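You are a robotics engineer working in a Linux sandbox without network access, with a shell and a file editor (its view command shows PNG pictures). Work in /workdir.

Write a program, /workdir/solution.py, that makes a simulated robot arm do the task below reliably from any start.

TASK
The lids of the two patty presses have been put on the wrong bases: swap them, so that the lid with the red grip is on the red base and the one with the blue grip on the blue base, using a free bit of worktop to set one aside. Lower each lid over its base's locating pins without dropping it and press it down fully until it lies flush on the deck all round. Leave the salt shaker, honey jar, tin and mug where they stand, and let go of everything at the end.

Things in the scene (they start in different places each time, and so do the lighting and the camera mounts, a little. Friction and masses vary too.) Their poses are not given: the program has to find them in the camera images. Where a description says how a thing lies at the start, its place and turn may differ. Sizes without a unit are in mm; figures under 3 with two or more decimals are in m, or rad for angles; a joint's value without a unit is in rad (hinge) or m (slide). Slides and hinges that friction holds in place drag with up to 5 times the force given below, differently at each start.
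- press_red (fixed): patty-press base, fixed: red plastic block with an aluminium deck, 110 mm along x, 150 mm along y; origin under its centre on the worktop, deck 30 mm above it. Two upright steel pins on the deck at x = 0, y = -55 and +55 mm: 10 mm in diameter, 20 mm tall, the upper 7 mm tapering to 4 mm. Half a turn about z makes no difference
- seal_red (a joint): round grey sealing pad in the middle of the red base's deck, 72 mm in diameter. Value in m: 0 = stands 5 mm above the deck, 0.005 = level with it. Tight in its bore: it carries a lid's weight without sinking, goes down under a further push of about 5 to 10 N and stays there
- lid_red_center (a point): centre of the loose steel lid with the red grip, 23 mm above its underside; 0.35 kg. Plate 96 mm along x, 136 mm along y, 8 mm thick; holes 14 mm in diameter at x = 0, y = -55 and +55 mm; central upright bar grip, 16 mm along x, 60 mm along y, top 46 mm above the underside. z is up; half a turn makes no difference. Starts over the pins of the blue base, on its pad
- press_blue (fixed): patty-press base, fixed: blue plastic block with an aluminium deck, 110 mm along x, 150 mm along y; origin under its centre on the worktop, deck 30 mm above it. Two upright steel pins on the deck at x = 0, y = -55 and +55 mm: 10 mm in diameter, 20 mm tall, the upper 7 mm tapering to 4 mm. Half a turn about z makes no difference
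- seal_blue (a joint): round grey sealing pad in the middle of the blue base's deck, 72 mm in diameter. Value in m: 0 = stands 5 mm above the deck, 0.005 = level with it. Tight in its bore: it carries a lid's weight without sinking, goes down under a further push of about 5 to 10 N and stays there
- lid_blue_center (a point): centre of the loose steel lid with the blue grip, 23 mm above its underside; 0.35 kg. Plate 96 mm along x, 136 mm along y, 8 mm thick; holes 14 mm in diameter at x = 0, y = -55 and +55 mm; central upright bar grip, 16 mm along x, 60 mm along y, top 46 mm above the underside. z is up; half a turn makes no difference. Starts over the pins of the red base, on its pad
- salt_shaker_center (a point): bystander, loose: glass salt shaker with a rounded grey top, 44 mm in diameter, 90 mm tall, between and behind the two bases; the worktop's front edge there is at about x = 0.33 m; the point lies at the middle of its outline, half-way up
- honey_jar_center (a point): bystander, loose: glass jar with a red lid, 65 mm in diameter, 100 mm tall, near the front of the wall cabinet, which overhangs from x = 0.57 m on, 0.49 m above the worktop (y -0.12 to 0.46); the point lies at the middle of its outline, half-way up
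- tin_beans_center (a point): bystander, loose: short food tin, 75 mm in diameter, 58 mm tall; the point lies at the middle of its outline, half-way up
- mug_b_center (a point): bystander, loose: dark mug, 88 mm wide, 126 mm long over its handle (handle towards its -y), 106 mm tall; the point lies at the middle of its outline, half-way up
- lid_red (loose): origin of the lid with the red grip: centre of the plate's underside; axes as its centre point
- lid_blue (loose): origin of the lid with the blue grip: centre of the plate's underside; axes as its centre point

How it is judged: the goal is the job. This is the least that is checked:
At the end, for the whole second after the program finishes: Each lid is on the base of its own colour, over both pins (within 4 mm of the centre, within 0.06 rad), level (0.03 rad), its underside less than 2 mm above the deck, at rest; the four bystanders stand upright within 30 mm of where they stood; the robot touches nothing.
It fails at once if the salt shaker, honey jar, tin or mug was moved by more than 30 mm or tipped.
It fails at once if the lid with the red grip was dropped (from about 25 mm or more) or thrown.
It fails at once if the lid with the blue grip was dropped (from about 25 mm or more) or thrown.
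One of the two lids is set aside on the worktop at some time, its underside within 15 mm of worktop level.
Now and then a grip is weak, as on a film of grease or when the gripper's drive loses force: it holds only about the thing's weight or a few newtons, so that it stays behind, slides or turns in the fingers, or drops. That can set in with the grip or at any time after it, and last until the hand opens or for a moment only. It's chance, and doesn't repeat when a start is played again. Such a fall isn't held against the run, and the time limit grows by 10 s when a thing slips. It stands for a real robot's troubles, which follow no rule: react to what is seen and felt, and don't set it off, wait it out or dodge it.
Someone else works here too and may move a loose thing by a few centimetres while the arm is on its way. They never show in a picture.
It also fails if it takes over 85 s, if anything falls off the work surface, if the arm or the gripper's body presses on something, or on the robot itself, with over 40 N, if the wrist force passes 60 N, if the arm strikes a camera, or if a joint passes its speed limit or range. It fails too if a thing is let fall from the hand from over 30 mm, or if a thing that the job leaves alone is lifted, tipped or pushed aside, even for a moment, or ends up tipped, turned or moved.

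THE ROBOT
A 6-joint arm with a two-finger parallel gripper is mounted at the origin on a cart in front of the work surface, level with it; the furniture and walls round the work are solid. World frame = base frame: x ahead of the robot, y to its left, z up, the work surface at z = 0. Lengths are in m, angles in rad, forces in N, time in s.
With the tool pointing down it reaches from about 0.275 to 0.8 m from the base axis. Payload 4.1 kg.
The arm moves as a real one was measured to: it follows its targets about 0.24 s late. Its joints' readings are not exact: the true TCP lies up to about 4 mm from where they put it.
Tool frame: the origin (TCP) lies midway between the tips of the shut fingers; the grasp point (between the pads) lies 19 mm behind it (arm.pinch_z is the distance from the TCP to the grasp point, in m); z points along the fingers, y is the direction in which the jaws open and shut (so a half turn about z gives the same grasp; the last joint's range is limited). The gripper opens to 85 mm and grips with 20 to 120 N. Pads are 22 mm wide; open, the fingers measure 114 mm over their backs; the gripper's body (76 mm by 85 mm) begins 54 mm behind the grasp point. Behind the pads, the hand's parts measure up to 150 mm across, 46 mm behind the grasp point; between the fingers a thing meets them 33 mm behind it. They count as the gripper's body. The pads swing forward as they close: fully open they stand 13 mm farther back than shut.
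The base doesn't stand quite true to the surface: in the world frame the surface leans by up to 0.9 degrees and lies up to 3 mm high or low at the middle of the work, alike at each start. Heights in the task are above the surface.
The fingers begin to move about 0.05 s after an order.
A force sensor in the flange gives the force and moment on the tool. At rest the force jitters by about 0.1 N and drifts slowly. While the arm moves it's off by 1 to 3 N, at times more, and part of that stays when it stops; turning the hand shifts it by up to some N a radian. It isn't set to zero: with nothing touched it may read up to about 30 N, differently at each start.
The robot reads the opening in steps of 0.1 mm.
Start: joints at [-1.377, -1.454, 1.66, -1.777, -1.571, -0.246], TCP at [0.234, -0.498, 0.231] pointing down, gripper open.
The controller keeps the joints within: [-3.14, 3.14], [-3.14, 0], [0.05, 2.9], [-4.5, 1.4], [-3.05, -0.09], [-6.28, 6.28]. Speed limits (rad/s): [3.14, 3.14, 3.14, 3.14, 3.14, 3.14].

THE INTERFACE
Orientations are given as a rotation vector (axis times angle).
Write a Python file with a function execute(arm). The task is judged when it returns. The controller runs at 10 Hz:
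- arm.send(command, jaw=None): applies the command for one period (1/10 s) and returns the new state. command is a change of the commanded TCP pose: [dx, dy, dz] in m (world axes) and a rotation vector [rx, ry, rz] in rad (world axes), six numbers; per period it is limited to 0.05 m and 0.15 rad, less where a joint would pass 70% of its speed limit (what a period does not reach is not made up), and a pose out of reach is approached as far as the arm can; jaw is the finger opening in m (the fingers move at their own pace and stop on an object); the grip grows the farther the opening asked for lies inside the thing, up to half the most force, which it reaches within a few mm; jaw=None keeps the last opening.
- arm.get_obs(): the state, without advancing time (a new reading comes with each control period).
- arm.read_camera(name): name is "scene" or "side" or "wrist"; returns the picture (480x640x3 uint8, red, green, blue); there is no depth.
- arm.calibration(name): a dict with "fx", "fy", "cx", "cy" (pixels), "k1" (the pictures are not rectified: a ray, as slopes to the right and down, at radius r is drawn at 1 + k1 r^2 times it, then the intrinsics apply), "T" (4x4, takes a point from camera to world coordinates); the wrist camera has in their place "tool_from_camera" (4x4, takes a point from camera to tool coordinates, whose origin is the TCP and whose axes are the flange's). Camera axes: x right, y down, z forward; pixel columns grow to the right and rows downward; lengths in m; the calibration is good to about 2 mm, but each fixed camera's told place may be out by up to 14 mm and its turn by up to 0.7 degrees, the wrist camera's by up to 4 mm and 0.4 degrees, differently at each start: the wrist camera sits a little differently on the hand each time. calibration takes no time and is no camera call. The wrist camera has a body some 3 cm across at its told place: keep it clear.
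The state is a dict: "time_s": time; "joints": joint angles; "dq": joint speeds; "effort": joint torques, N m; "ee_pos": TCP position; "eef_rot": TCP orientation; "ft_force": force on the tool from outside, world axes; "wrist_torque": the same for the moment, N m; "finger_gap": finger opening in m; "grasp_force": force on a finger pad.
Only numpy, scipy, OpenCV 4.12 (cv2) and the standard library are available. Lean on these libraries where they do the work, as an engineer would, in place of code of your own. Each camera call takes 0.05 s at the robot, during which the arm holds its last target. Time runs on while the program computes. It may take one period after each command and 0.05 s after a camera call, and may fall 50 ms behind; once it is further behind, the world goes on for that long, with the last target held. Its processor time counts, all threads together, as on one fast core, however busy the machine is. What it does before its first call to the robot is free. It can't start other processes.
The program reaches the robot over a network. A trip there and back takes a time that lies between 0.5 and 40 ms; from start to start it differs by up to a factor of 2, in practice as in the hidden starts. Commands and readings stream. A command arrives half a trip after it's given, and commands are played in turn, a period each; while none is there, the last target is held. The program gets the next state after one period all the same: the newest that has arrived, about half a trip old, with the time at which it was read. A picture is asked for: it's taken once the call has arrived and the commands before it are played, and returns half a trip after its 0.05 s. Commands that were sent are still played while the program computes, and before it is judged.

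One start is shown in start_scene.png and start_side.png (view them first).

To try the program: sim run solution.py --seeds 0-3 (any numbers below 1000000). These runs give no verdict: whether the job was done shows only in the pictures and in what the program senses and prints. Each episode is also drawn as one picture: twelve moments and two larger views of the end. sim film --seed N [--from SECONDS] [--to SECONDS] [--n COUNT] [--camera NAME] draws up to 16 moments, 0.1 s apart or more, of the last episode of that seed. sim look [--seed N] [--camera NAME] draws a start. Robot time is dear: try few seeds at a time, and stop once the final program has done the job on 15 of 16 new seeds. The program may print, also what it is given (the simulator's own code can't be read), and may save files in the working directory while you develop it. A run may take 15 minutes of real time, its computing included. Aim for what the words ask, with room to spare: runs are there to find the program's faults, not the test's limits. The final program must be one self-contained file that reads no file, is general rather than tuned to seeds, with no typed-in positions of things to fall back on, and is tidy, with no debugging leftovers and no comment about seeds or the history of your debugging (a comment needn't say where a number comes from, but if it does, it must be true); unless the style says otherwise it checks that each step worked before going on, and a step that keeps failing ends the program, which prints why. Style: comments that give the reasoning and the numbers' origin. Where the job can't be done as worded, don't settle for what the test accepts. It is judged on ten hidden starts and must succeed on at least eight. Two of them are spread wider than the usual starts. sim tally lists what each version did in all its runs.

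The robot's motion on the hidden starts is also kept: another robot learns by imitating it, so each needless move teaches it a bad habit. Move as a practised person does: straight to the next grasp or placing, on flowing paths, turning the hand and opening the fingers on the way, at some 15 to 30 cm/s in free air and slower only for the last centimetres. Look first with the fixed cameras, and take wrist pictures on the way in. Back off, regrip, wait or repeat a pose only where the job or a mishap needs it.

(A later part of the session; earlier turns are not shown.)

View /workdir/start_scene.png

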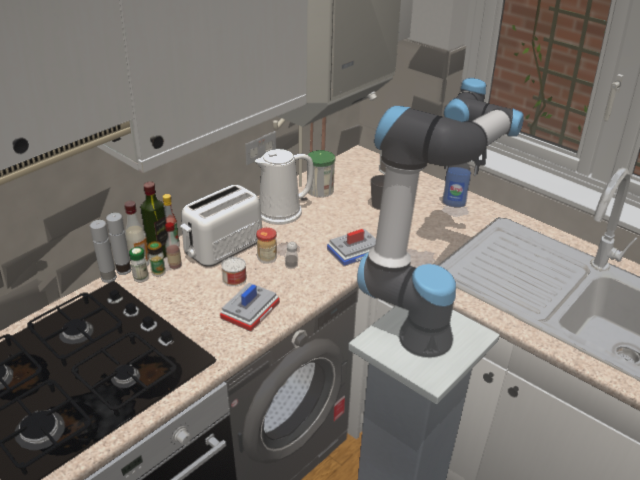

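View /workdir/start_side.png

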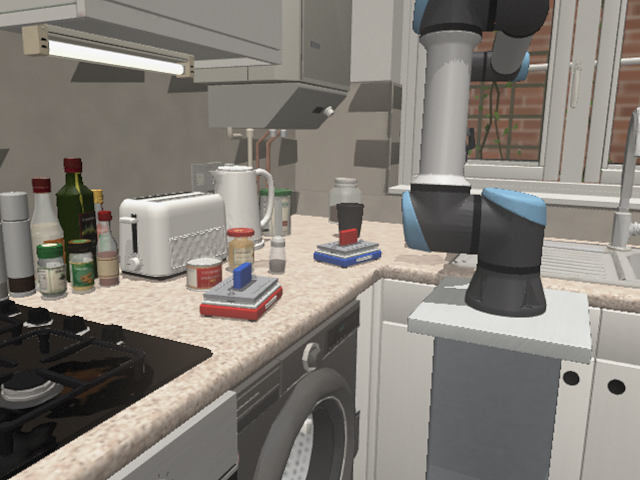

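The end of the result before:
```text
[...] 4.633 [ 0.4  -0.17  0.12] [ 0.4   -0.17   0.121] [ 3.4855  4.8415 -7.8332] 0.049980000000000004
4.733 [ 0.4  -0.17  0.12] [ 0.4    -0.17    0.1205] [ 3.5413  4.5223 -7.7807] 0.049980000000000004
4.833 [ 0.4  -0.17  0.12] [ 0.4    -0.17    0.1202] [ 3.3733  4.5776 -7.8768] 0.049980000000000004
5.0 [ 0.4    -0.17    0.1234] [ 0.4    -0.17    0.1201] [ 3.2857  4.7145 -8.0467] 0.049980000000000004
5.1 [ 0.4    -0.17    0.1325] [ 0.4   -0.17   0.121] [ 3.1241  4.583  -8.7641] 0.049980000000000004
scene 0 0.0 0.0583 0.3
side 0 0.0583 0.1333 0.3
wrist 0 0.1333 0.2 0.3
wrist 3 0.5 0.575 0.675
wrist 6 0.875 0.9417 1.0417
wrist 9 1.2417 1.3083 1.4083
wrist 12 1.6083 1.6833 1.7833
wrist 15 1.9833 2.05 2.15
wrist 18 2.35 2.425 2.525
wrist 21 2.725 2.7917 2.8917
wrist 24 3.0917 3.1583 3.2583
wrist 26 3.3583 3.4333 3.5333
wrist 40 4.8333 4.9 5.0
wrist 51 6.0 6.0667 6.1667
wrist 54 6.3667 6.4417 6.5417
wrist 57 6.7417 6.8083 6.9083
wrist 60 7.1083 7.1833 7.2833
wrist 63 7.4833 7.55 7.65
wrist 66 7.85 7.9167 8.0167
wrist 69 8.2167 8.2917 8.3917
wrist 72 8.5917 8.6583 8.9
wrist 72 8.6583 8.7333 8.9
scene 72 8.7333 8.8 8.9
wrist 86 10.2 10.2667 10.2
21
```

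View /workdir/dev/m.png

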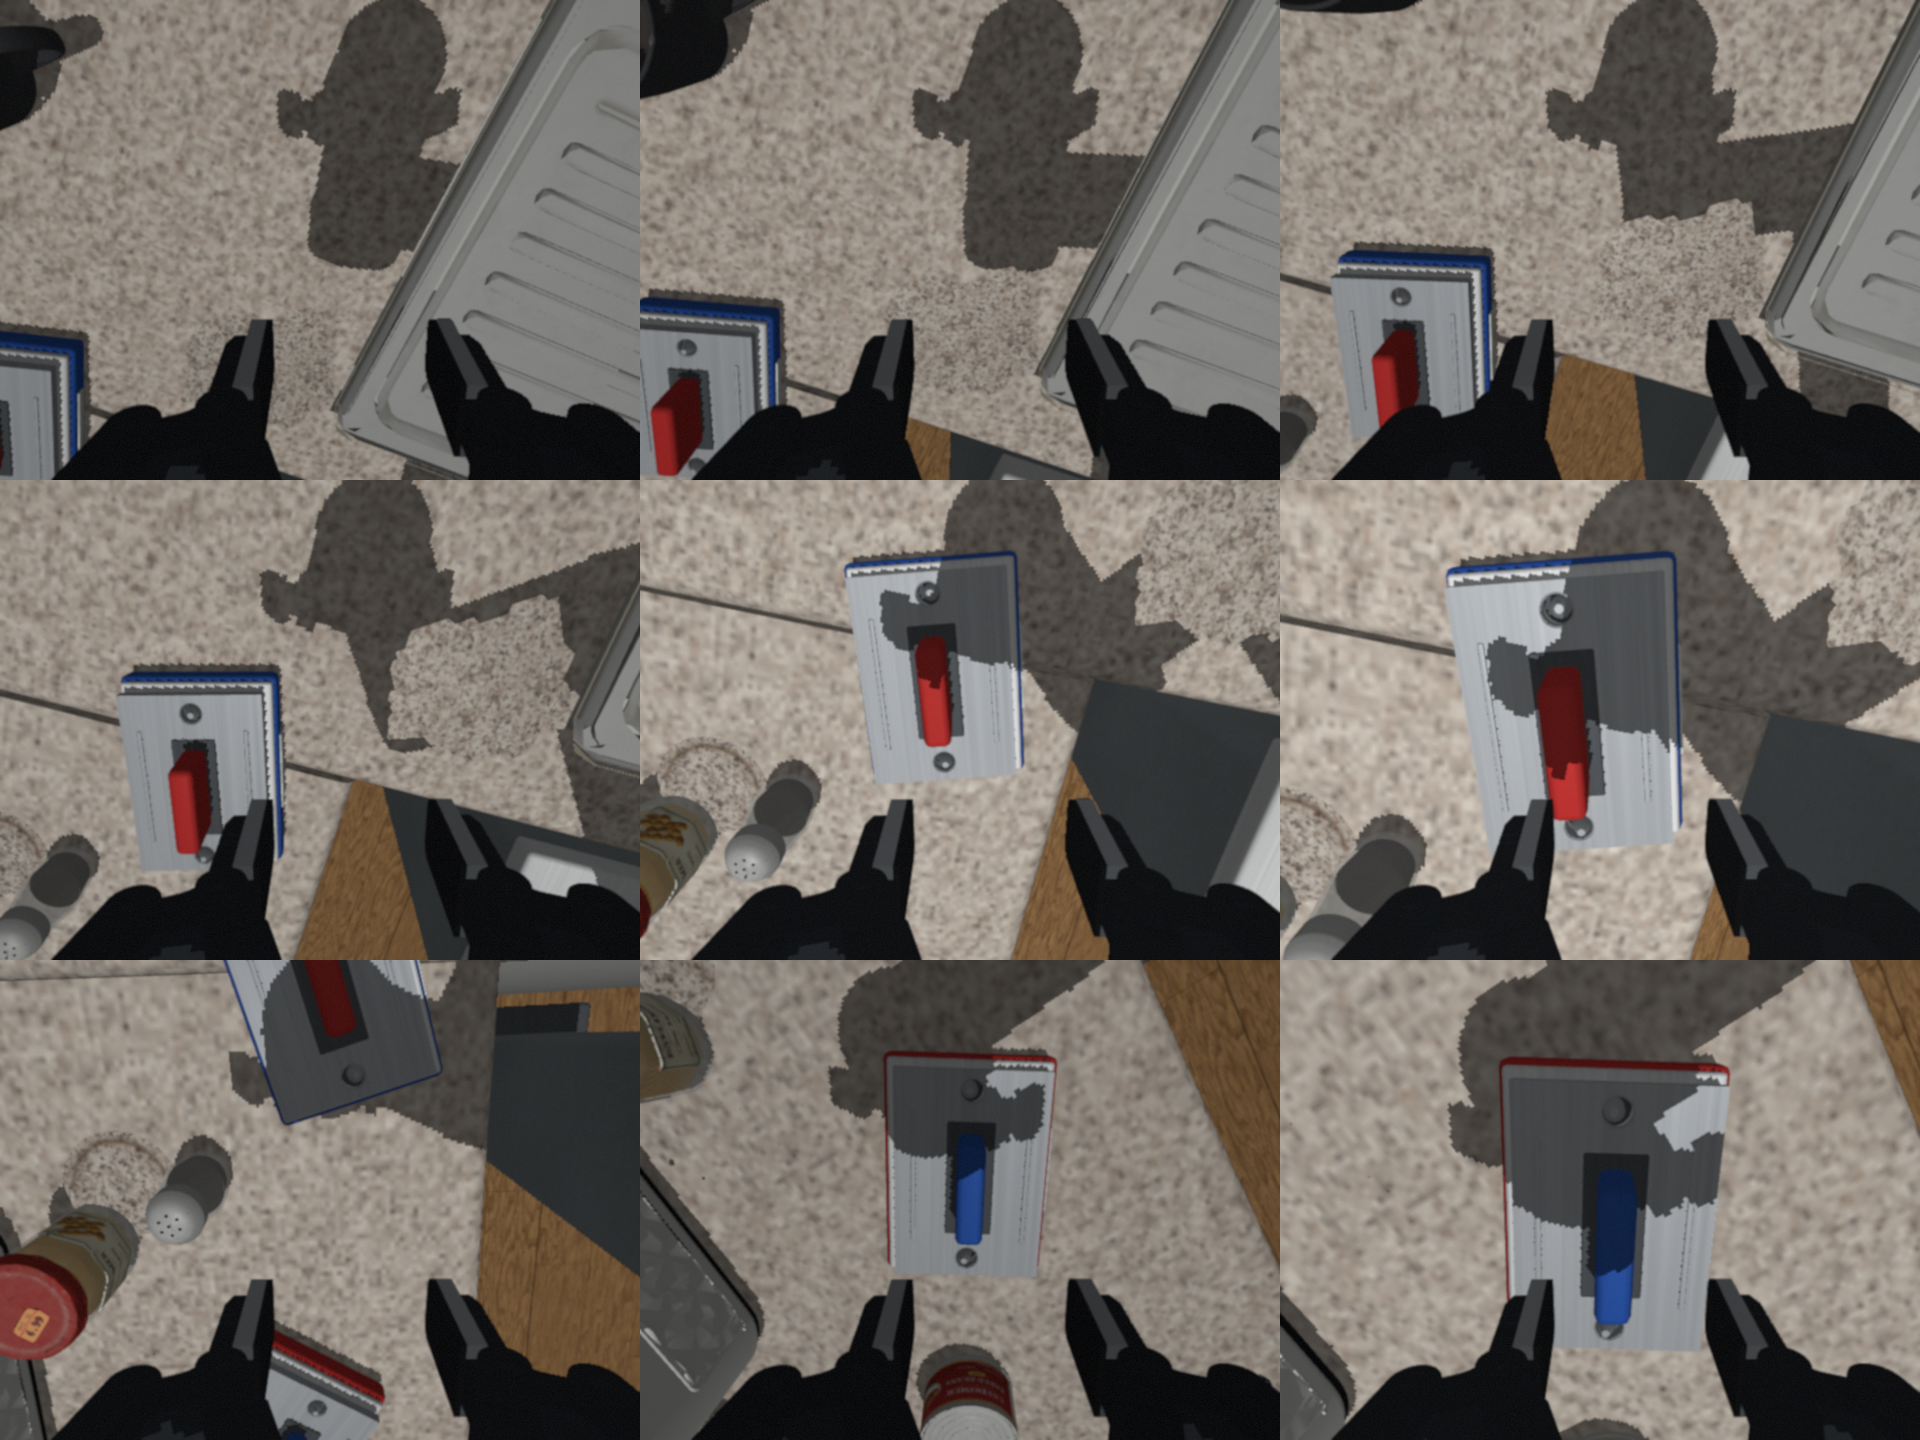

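```bash
cd /workdir; python3 -c "
import pickle,numpy as np,cv2
cal,log,pics=pickle.load(open('dev/q0.pkl','rb'))
w=[p[1][...,::-1] for p in pics if p[0]=='wrist']
f=lambda a,s:cv2.resize((255*(a/255.)**0.7).astype('uint8'),None,fx=s,fy=s,interpolation=cv2.INTER_CUBIC)
cv2.imwrite('dev/m.png',np.hstack([f(w[10][50:390,150:420],3),f(w[20][70:410,200:470],3)]))
cv2.imwrite('dev/w.png',np.hstack([f(w[4][230:450,30:230],4),f(pics[1][1][...,::-1][240:328,185:295],10)]))
"
```

View /workdir/dev/m.png

View /workdir/dev/w.png

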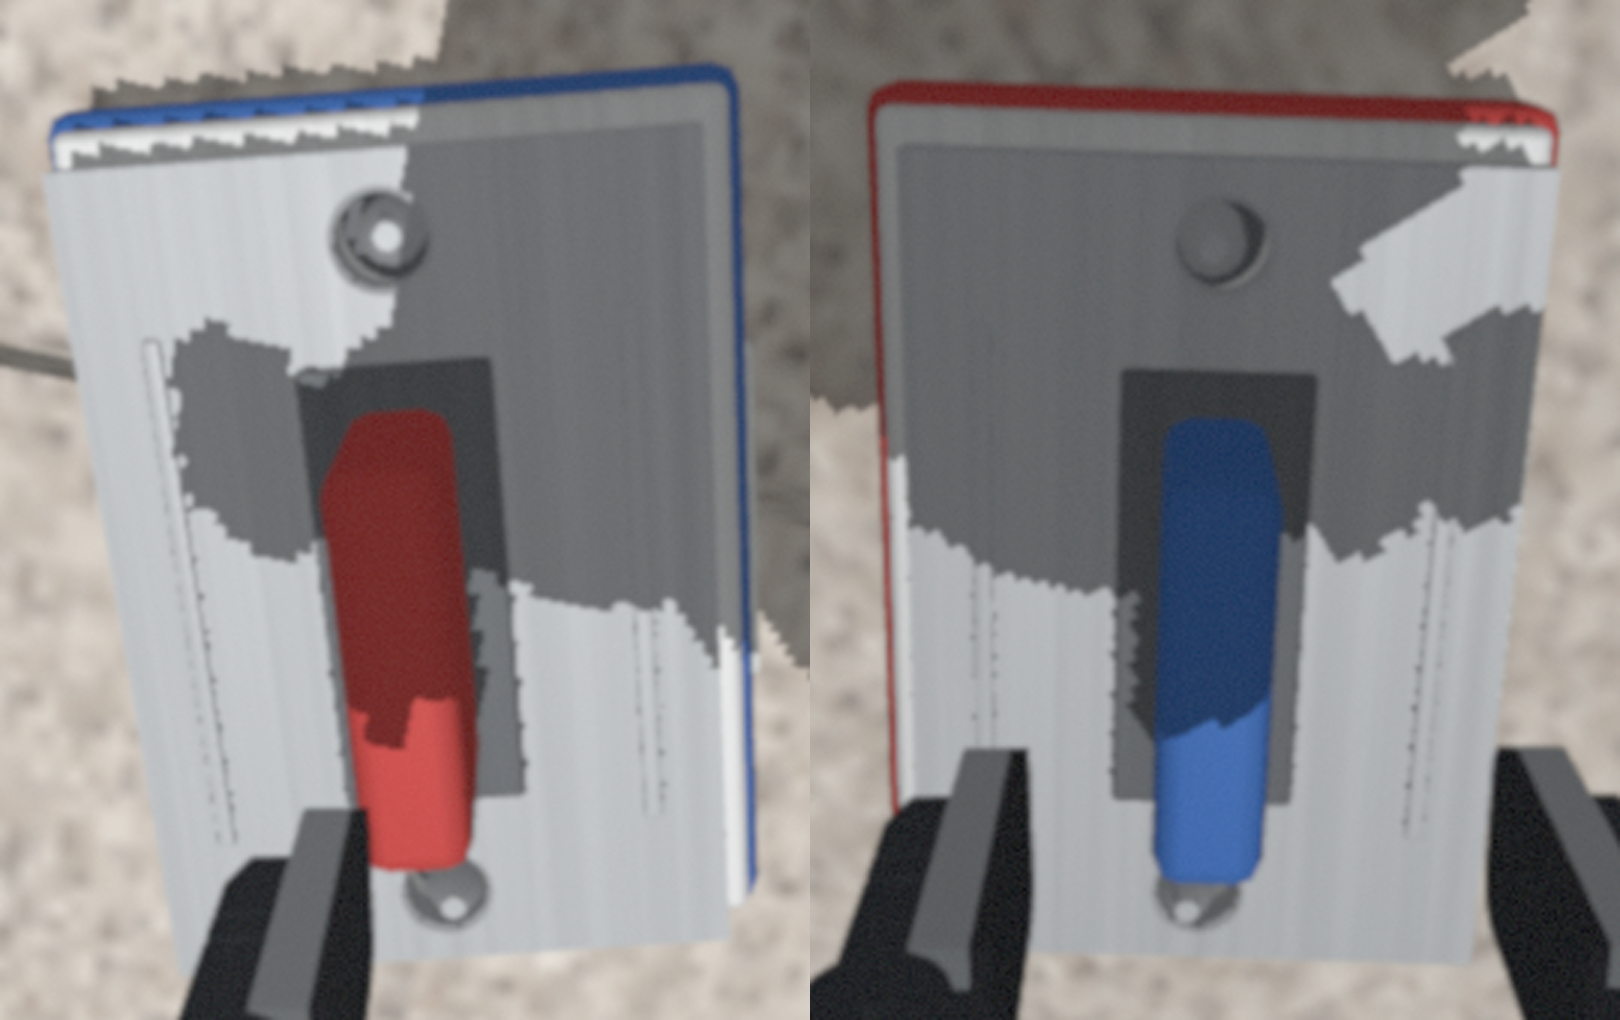

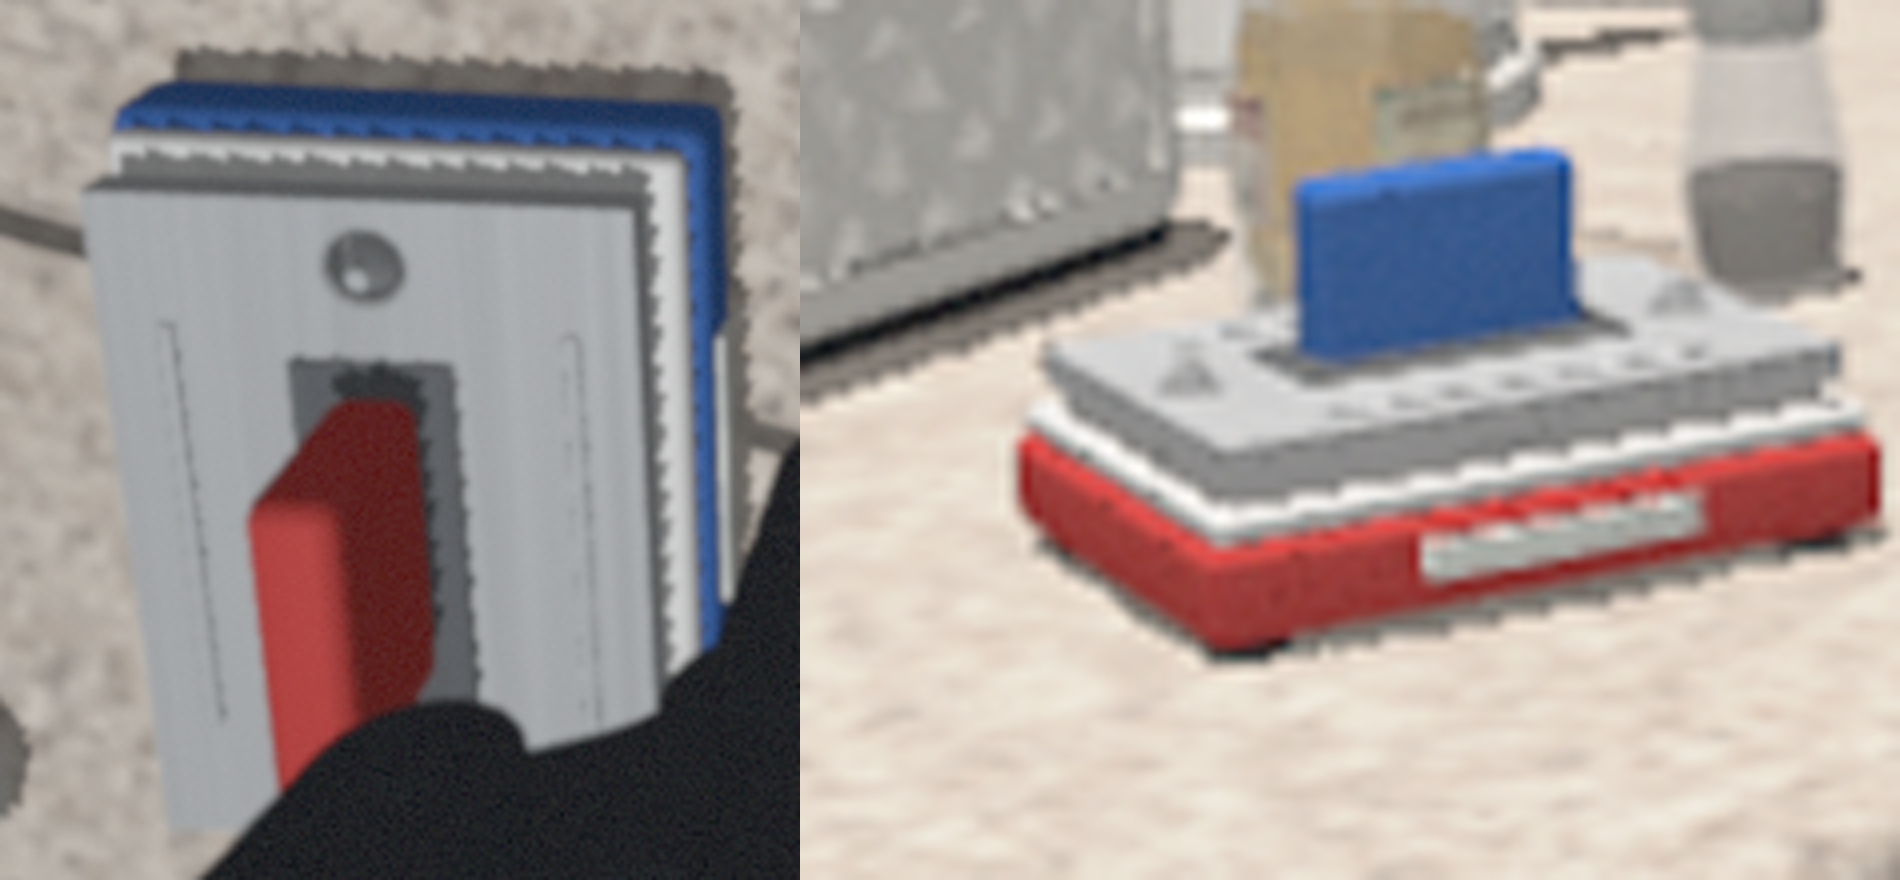

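```bash
cd /workdir; cat > dev/vis.py <<'E'
from collections import namedtuple

import cv2
import numpy as np
from scipy.optimize import least_squares
from scipy.spatial.transform import Rotation

cv2.setNumThreads(1)

# ---------------------------------------------------------------- geometry

def pose(position=(0, 0, 0), rotvec=(0, 0, 0)):
    T = np.eye(4)
    T[:3, :3] = cv2.Rodrigues(np.array(rotvec, float))[0]
    T[:3, 3] = position
    return T

def flat(x, y, z, yaw):
    return pose((x, y, z), (0, 0, yaw))

def apply(T, points):
    return points @ T[:3, :3].T + T[:3, 3]

def rotvec_of(T):
    return Rotation.from_matrix(T[:3, :3]).as_rotvec()

def yaw_of(T):
    return np.arctan2(T[1, 0], T[0, 0])

def unit(v):
    return v / np.maximum(np.linalg.norm(v, axis=-1, keepdims=True), 1e-12)

inv = np.linalg.inv

Box = namedtuple("Box", "half_x half_y bottom top radius")
PLATE = Box(0.048, 0.068, 0.0, 0.008, 0.0)
FOOT = Box(0.014, 0.036, 0.008, 0.0085, 0.0)
GRIP = Box(0.008, 0.030, 0.008, 0.046, 0.003)
BLOCK = Box(0.055, 0.075, 0.002, 0.024, 0.004)
DECK = Box(0.053, 0.073, 0.024, 0.030, 0.002)
LID, BASE = (PLATE, FOOT, GRIP), (BLOCK, DECK)
TINT = {"red": np.array([1, -0.5, -0.5], np.float32), "blue": np.array([-0.5, -0.5, 1], np.float32)}

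def limits(box, shrink=0.0):
    return (np.array([-box.half_x, -box.half_y, box.bottom]) + shrink,
            np.array([box.half_x, box.half_y, box.top]) - shrink)

def corners(box):
    lo, hi = limits(box)
    return np.array([[x, y, z] for x in (lo[0], hi[0]) for y in (lo[1], hi[1]) for z in (lo[2], hi[2])])

class View:
    def __init__(self, image, calibration, T, hand=None, gap=None):
        self.image, self.T, self.hand, self.gap = image, T, hand, gap
        self.focal = np.array([calibration["fx"], calibration["fy"]])
        self.centre = np.array([calibration["cx"], calibration["cy"]])
        self.k1 = calibration["k1"]
        self.eye = T[:3, 3]

    def project(self, points):
        q = (points - self.eye) @ self.T[:3, :3]
        s = np.clip(q[..., :2] / np.maximum(q[..., 2:], 1e-3), -1, 1)
        return s * (1 + self.k1 * (s * s).sum(-1, keepdims=True)) * self.focal + self.centre

    def ray(self, pixel):
        K = np.array([[self.focal[0], 0, self.centre[0]], [0, self.focal[1], self.centre[1]], [0, 0, 1]])
        s = cv2.undistortPoints(np.array(pixel, float).reshape(1, 1, 2), K, np.array([self.k1, 0, 0, 0]))
        return self.T[:3, :3] @ np.append(s.ravel(), 1)

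    def on_plane(self, pixel, z):
        d = self.ray(pixel)
        return self.eye + d * (z - self.eye[2]) / d[2]

def hidden(points, eye, solids):
    out = np.zeros(len(points), bool)
    for T, box in solids:
        back = inv(T)
        p, e = apply(back, points), apply(back, eye)
        d = e - p + 1e-12
        lo, hi = limits(box)
        a, b = (lo - p) / d, (hi - p) / d
        enter, leave = np.minimum(a, b).max(1), np.maximum(a, b).min(1)
        out |= (leave > enter) & (leave > 0.01) & (enter < 1)
    return out

def outline(box, eye, spacing, top_face=False):
    """points, along, outward (object frame)"""
    lo, hi = limits(box, box.radius)
    ends = np.array([lo, hi])
    faces = np.array([eye < lo, eye > hi])
    points, along = [], []
    for k in range(3):
        i, j = (k + 1) % 3, (k + 2) % 3
        n = int((hi[k] - lo[k]) / spacing)
        for a in (0, 1):
            for b in (0, 1):
                on_top = (i == 2 and a == 1) or (j == 2 and b == 1)
                if n and (faces[a, i] != faces[b, j] or top_face and on_top):
                    p = np.empty((n, 3))
                    p[:, i], p[:, j] = ends[a, i], ends[b, j]
                    p[:, k] = lo[k] + (np.arange(n) + 0.5) * (hi[k] - lo[k]) / n
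                    points.append(p)
                    along.append(np.tile(np.eye(3)[k], (n, 1)))
    points, along = np.vstack(points), np.vstack(along)
    out = unit(np.cross(along, points - eye))
    out *= np.sign(((points - (lo + hi) / 2) * out).sum(1, keepdims=True))
    return points + box.radius * out, along, out

def finger_mask(view):
    m = np.zeros((480, 640), np.uint8)
    if view.hand is not None:
        for side in (-1, 1):
            g = view.gap / 2
            tip = -0.013 * (view.gap / 0.085) ** 2
            for y0,y1,z0,z1,hx in ((g-0.001, g+0.010, tip+0.001, tip-0.04, 0.012),(g-0.001,g+0.022,tip-0.02,tip-0.06,0.016),(g-0.001,g+0.05,tip-0.04,tip-0.08,0.021)):
                p = np.array([[x, side * y, z] for x in (-hx, hx) for y in (y0, y1) for z in (z0, z1)])
                cv2.fillConvexPoly(m, cv2.convexHull(view.project(apply(view.hand, p)).astype(np.int32)), 1)
    return m

def find_edges(view, T, model, colour, solids, reach):
    eye = apply(inv(T), view.eye)
    pixel = np.linalg.norm(eye) / view.focal[0]
    rows = []
    for box in model:
        p, along, out = outline(box, eye, 0.006, top_face=box is PLATE or box is FOOT)
        if box is GRIP: pass
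        others = [(T, b) for b in model if b is not box and b is not FOOT] + solids
        if box is DECK or box is PLATE: others=[o for o in others if o[1] is not BLOCK]
        keep = ~hidden(apply(T, p + out * 1.5 * pixel), view.eye, others) & ~hidden(apply(T, p - out * 1.5 * pixel), view.eye, others)
        rows.append((p[keep], along[keep], out[keep], np.full(keep.sum(), model.index(box))))
    p, along, out, part = (np.concatenate(c) for c in zip(*rows))
    uv = view.project(apply(T, p))
    keep = (uv > 4).all(1) & (uv < (635, 475)).all(1)
    keep[keep] = view.mask[uv[keep, 1].astype(int), uv[keep, 0].astype(int)] == 0
    p, along, out, part, uv = p[keep], along[keep], out[keep], part[keep], uv[keep]
    if len(p) == 0:
        return p, uv, uv, part, 0
    tangent = view.project(apply(T, p + 0.002 * along)) - uv
    normal = unit(tangent[:, ::-1] * (1, -1))
    normal *= np.sign(((view.project(apply(T, p + 0.001 * out)) - uv) * normal).sum(1, keepdims=True))
    steps = np.arange(-reach - 2, reach + 3)
    grid = (uv[:, None, None] + steps[None, :, None, None] * normal[:, None, None]
            + np.linspace(-1.2, 1.2, 5)[None, None, :, None] * tangent[:, None, None])
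    profile = cv2.remap(view.image, grid.reshape(len(p), -1, 2).astype(np.float32), None, cv2.INTER_LINEAR,
                        borderMode=cv2.BORDER_REPLICATE).reshape(len(p), len(steps), 5, 3).mean(2)
    drop = profile[:, :-2] - profile[:, 2:]
    level = profile.mean(2)
    level = (level[:, :-2] + level[:, 2:]) / 2 + 8
    grey, tint = drop.mean(2), drop @ TINT[colour]
    raw = np.zeros_like(grey); strength=np.zeros_like(grey)
    for k, box in enumerate(model):
        s = part == k
        if box is PLATE: raw[s] = np.hypot(grey[s], 2 * (drop[s, :, 0] - drop[s, :, 2])); th=0.07
        elif box is FOOT: raw[s] = -grey[s]; th=0.12
        elif box is DECK: raw[s] = -tint[s]; th=0.15
        else: raw[s] = tint[s]; th=0.15
        strength[s] = raw[s] / level[s] / th
    mid = raw[:, 1:-1]
    peak = (mid >= raw[:, :-2]) & (mid > raw[:, 2:]) & (strength[:, 1:-1] > 1)
    score = peak * np.minimum(strength[:, 1:-1], 3) / (1 + (steps[2:-2] / reach) ** 2 * 2)
    best, n = score.argmax(1), np.arange(len(p))
    found = score[n, best] > 0
    a, b, c = raw[n, best], raw[n, best + 1], raw[n, best + 2]
    offset = steps[2:-2][best] + 0.5 * (a - c) / np.minimum(a - 2 * b + c, -1e-6)
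    return p[found], (uv + offset[:, None] * normal)[found], normal[found], part[found], len(p)

Fit = namedtuple("Fit", "T count share cov")

def fit(view, start, model, colour, sigma, solids=(), reaches=(10, 5, 3), dbg=None):
    x = np.zeros(6); sigma=np.array(sigma,float)
    def placed(x): return start @ pose(x[:3]*sigma[:3], x[3:]*sigma[3:])
    for reach in reaches:
        p, target, normal, part, tried = find_edges(view, placed(x), model, colour, list(solids), reach)
        if len(p) < 10:
            return Fit(start, 0, 0.0, None)
        def residual(x):
            e = ((view.project(apply(placed(x), p)) - target) * normal).sum(1)
            s = reach / 5
            return np.concatenate([np.sign(e) * s * np.sqrt(np.log1p((e / s) ** 2)) / 1.0, x])
        r = least_squares(residual, x, method="lm", max_nfev=45, xtol=1e-3, ftol=1e-3, diff_step=None)
        x = r.x
    e = ((view.project(apply(placed(x), p)) - target) * normal).sum(1)
    good = int((np.abs(e) < 1.0).sum())
    if dbg is not None: dbg.append((p, target, normal, part, e))
    return Fit(placed(x), good, good / tried, inv(r.jac.T @ r.jac) * np.outer(sigma, sigma))
E
cat > dev/t1.py <<'E'
import sys,pickle,time; sys.path.insert(0,'dev')
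from vis import *
np.set_printoptions(precision=2,suppress=True,linewidth=200)
cal,log,pics=pickle.load(open('dev/q0.pkl','rb'))
w=[p for p in pics if p[0]=='wrist']
def mk(p,f=0.3):
    _,im,a,b,_=p; A=pose(a['ee_pos'],a['eef_rot']); B=pose(b['ee_pos'],b['eef_rot'])
    H=pose(A[:3,3]+f*(B[:3,3]-A[:3,3]),rotvec_of(pose(rotvec=f*rotvec_of(B@inv(A)))@A))
    v=View(im,cal['wrist'],H@cal['wrist']['tool_from_camera'],H,b['finger_gap']); v.mask=finger_mask(v); return v
def draw(v,dbg,s=2):
    im=cv2.resize(v.image[...,::-1],None,fx=s,fy=s); m=cv2.resize(v.mask,None,fx=s,fy=s); im[m>0,0]+=50
    for p,t,n,part,e in dbg:
        for tt,ee in zip(t,e): cv2.circle(im,tuple(((tt+.5)*s-.5).round().astype(int)),2,(0,255,0) if abs(ee)<1 else (0,0,255),-1)
    return im
def show(T): return np.r_[T[:3,3]*1000,np.degrees(rotvec_of(T))]
if __name__=='__main__':
  out=[]
  for ids,px,yaw,cl,cb in (((9,10,8,7,6,5,4),(292,190),0.29,'red','blue'),((19,20,18,17,16,15),(330,205),-0.57,'blue','red')):
    c=mk(w[ids[0]]).on_plane(px,0.043); L=flat(c[0],c[1],0.035,yaw); B=flat(c[0],c[1],0,yaw)
    for i in ids:
        v=mk(w[i]); d=[]; t=time.process_time()
        f=fit(v,L,LID,cl,[.01,.01,.005,.01,.01,.1],reaches=(14,7,3,3),dbg=d)
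        g=fit(v,f.T@pose((0,0,-.035)),BASE,cb,[.003,.003,.003,.01,.01,.03],[(f.T,PLATE),(f.T,GRIP)],reaches=(5,3),dbg=d)
        if i==ids[0]: L=f.T
        print(i,show(f.T),f.count,round(f.share,2),show(g.T),g.count,round(g.share,2),'%.3f'%(time.process_time()-t))
        for (p,t,n,part,e),M in zip(d,(LID,BASE)):
            for k,b in enumerate(M):
                sx=(part==k)&(abs(abs(p[:,0])-b.half_x)<0.002)&(abs(e)<2); sy=(part==k)&~sx&(abs(e)<2)
                print('   ',k,'x %.2f (%d) y %.2f (%d)'%(np.median(e[sx]) if sx.any() else 0,sx.sum(),np.median(e[sy]) if sy.any() else 0,sy.sum()),end='')
        print()
        if i in(10,4,20,15): out.append(draw(v,d))
  cv2.imwrite('dev/m.png',np.vstack([np.hstack(out[:2]),np.hstack(out[2:])]))
E
python3 dev/t1.py
```

View /workdir/dev/m.png

```text
9 [ 425.99 -177.21   39.53    0.57   -0.6    15.71] 80 0.54 [ 425.8  -176.95    4.58    0.57   -0.6    15.56] 22 0.32 0.020
    0 x 0.04 (43) y -0.06 (18)    1 x -1.61 (30) y 0.00 (0)    2 x 0.08 (21) y 0.00 (0)    0 x 0.00 (0) y 0.00 (0)    1 x -0.00 (22) y 0.00 (0)
10 [ 425.56 -177.24   38.58    0.55   -0.61   15.72] 92 0.63 [ 425.12 -177.08    3.69    0.55   -0.62   15.58] 22 0.38 0.019
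    0 x 0.06 (40) y -0.02 (33)    1 x -1.82 (16) y 0.00 (0)    2 x -0.08 (20) y 0.00 (0)    0 x 0.00 (0) y 0.00 (0)    1 x -0.00 (22) y 0.00 (0)
8 [ 423.91 -177.91   54.54    0.61   -0.19   15.58] 69 0.47 [ 423.97 -177.52   19.54    0.61   -0.19   15.58] 0 0.0 0.021
    0 x -0.26 (22) y -0.05 (32)    1 x 1.03 (26) y 0.00 (0)    2 x 0.06 (9) y -0.86 (1)
7 [ 423.35 -178.56   53.14    1.18    0.62   15.51] 77 0.5 [ 425.85 -177.08   17.86    1.17    0.66   15.48] 22 0.28 0.022
    0 x 0.27 (44) y -0.24 (44)    1 x 1.61 (14) y 0.00 (0)    2 x -0.06 (9) y 0.00 (0)    0 x -0.01 (22) y 0.00 (0)    1 x 0.00 (0) y 0.00 (0)
6 [ 425.09 -175.98   41.11    0.82   -0.57   16.08] 99 0.67 [ 425.32 -175.45    6.47    0.78   -0.24   15.59] 45 0.53 0.020
    0 x -0.01 (43) y 0.03 (32)    1 x -0.41 (20) y 0.00 (0)    2 x 0.23 (22) y 0.00 (0)    0 x -0.33 (23) y 0.00 (0)    1 x 0.26 (22) y 0.00 (0)
5 [ 424.85 -177.44   41.32    0.58   -0.65   15.99] 69 0.55 [ 425.49 -176.35    6.72    0.6    -0.69   15.58] 37 0.44 0.022
    0 x -0.01 (44) y 0.07 (16)    1 x -0.16 (16) y 0.00 (0)    2 x 1.12 (12) y 0.00 (0)    0 x 0.01 (25) y 0.00 (0)    1 x -0.01 (22) y 0.00 (0)
4 [ 424.34 -180.26   41.37    0.31   -0.53   15.64] 42 0.47 [ 424.92 -179.95    6.57    0.29   -0.44   15.64] 16 0.28 0.020
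    0 x 0.06 (24) y 0.31 (31)    1 x -0.14 (8) y 0.00 (0)    2 x 1.21 (3) y 0.00 (0)    0 x -0.17 (8) y 0.00 (0)    1 x 0.07 (8) y 0.00 (0)
19 [470.43 166.19  40.78   0.38   0.03 -33.48] 95 0.61 [471.02 166.06   5.88   0.38   0.03 -33.35] 22 0.35 0.019
    0 x -0.01 (44) y 0.02 (34)    1 x -1.47 (14) y 0.00 (0)    2 x 0.18 (21) y 0.00 (0)    0 x 0.00 (0) y 0.00 (0)    1 x -0.02 (22) y 0.00 (0)
20 [470.19 165.15  47.74   0.31  -0.65 -33.17] 77 0.55 [470.61 165.22  12.74   0.31  -0.65 -33.17] 0 0.0 0.019
    0 x -0.20 (32) y 0.07 (32)    1 x 0.80 (10) y 0.00 (0)    2 x -0.00 (9) y 0.00 (0)
18 [470.57 165.29  58.61   0.86   0.15 -33.38] 96 0.63 [470.63 165.81  23.61   0.86   0.15 -33.38] 0 0.0 0.022
    0 x 0.03 (37) y -0.09 (46)    1 x -0.33 (20) y 0.00 (0)    2 x 0.60 (10) y -1.43 (1)
17 [470.56 165.1   58.61   0.95   0.1  -33.37] 95 0.62 [470.67 165.66  23.61   0.95   0.1  -33.37] 0 0.0 0.022
    0 x 0.06 (37) y -0.12 (46)    1 x -0.36 (20) y 0.00 (0)    2 x 0.57 (11) y -1.66 (1)
16 [472.   166.68  53.78   0.85  -0.01 -33.32] 81 0.5 [470.51 168.25  18.55   0.84  -0.04 -33.29] 20 0.24 0.022
    0 x -1.77 (28) y -0.08 (47)    1 x 0.14 (33) y 0.00 (0)    2 x 0.17 (11) y -1.15 (1)    0 x 0.00 (0) y 0.00 (0)    1 x 0.00 (20) y 0.00 (0)
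15 [471.28 166.03  45.76   0.28   0.31 -33.4 ] 82 0.55 [471.05 166.31  11.01   0.21   0.08 -33.51] 30 0.43 0.023
    0 x -0.08 (35) y 0.04 (18)    1 x -0.16 (20) y 0.00 (0)    2 x 0.71 (22) y 0.00 (0)    0 x -0.35 (15) y 0.00 (0)    1 x 0.22 (15) y 0.00 (0)
```

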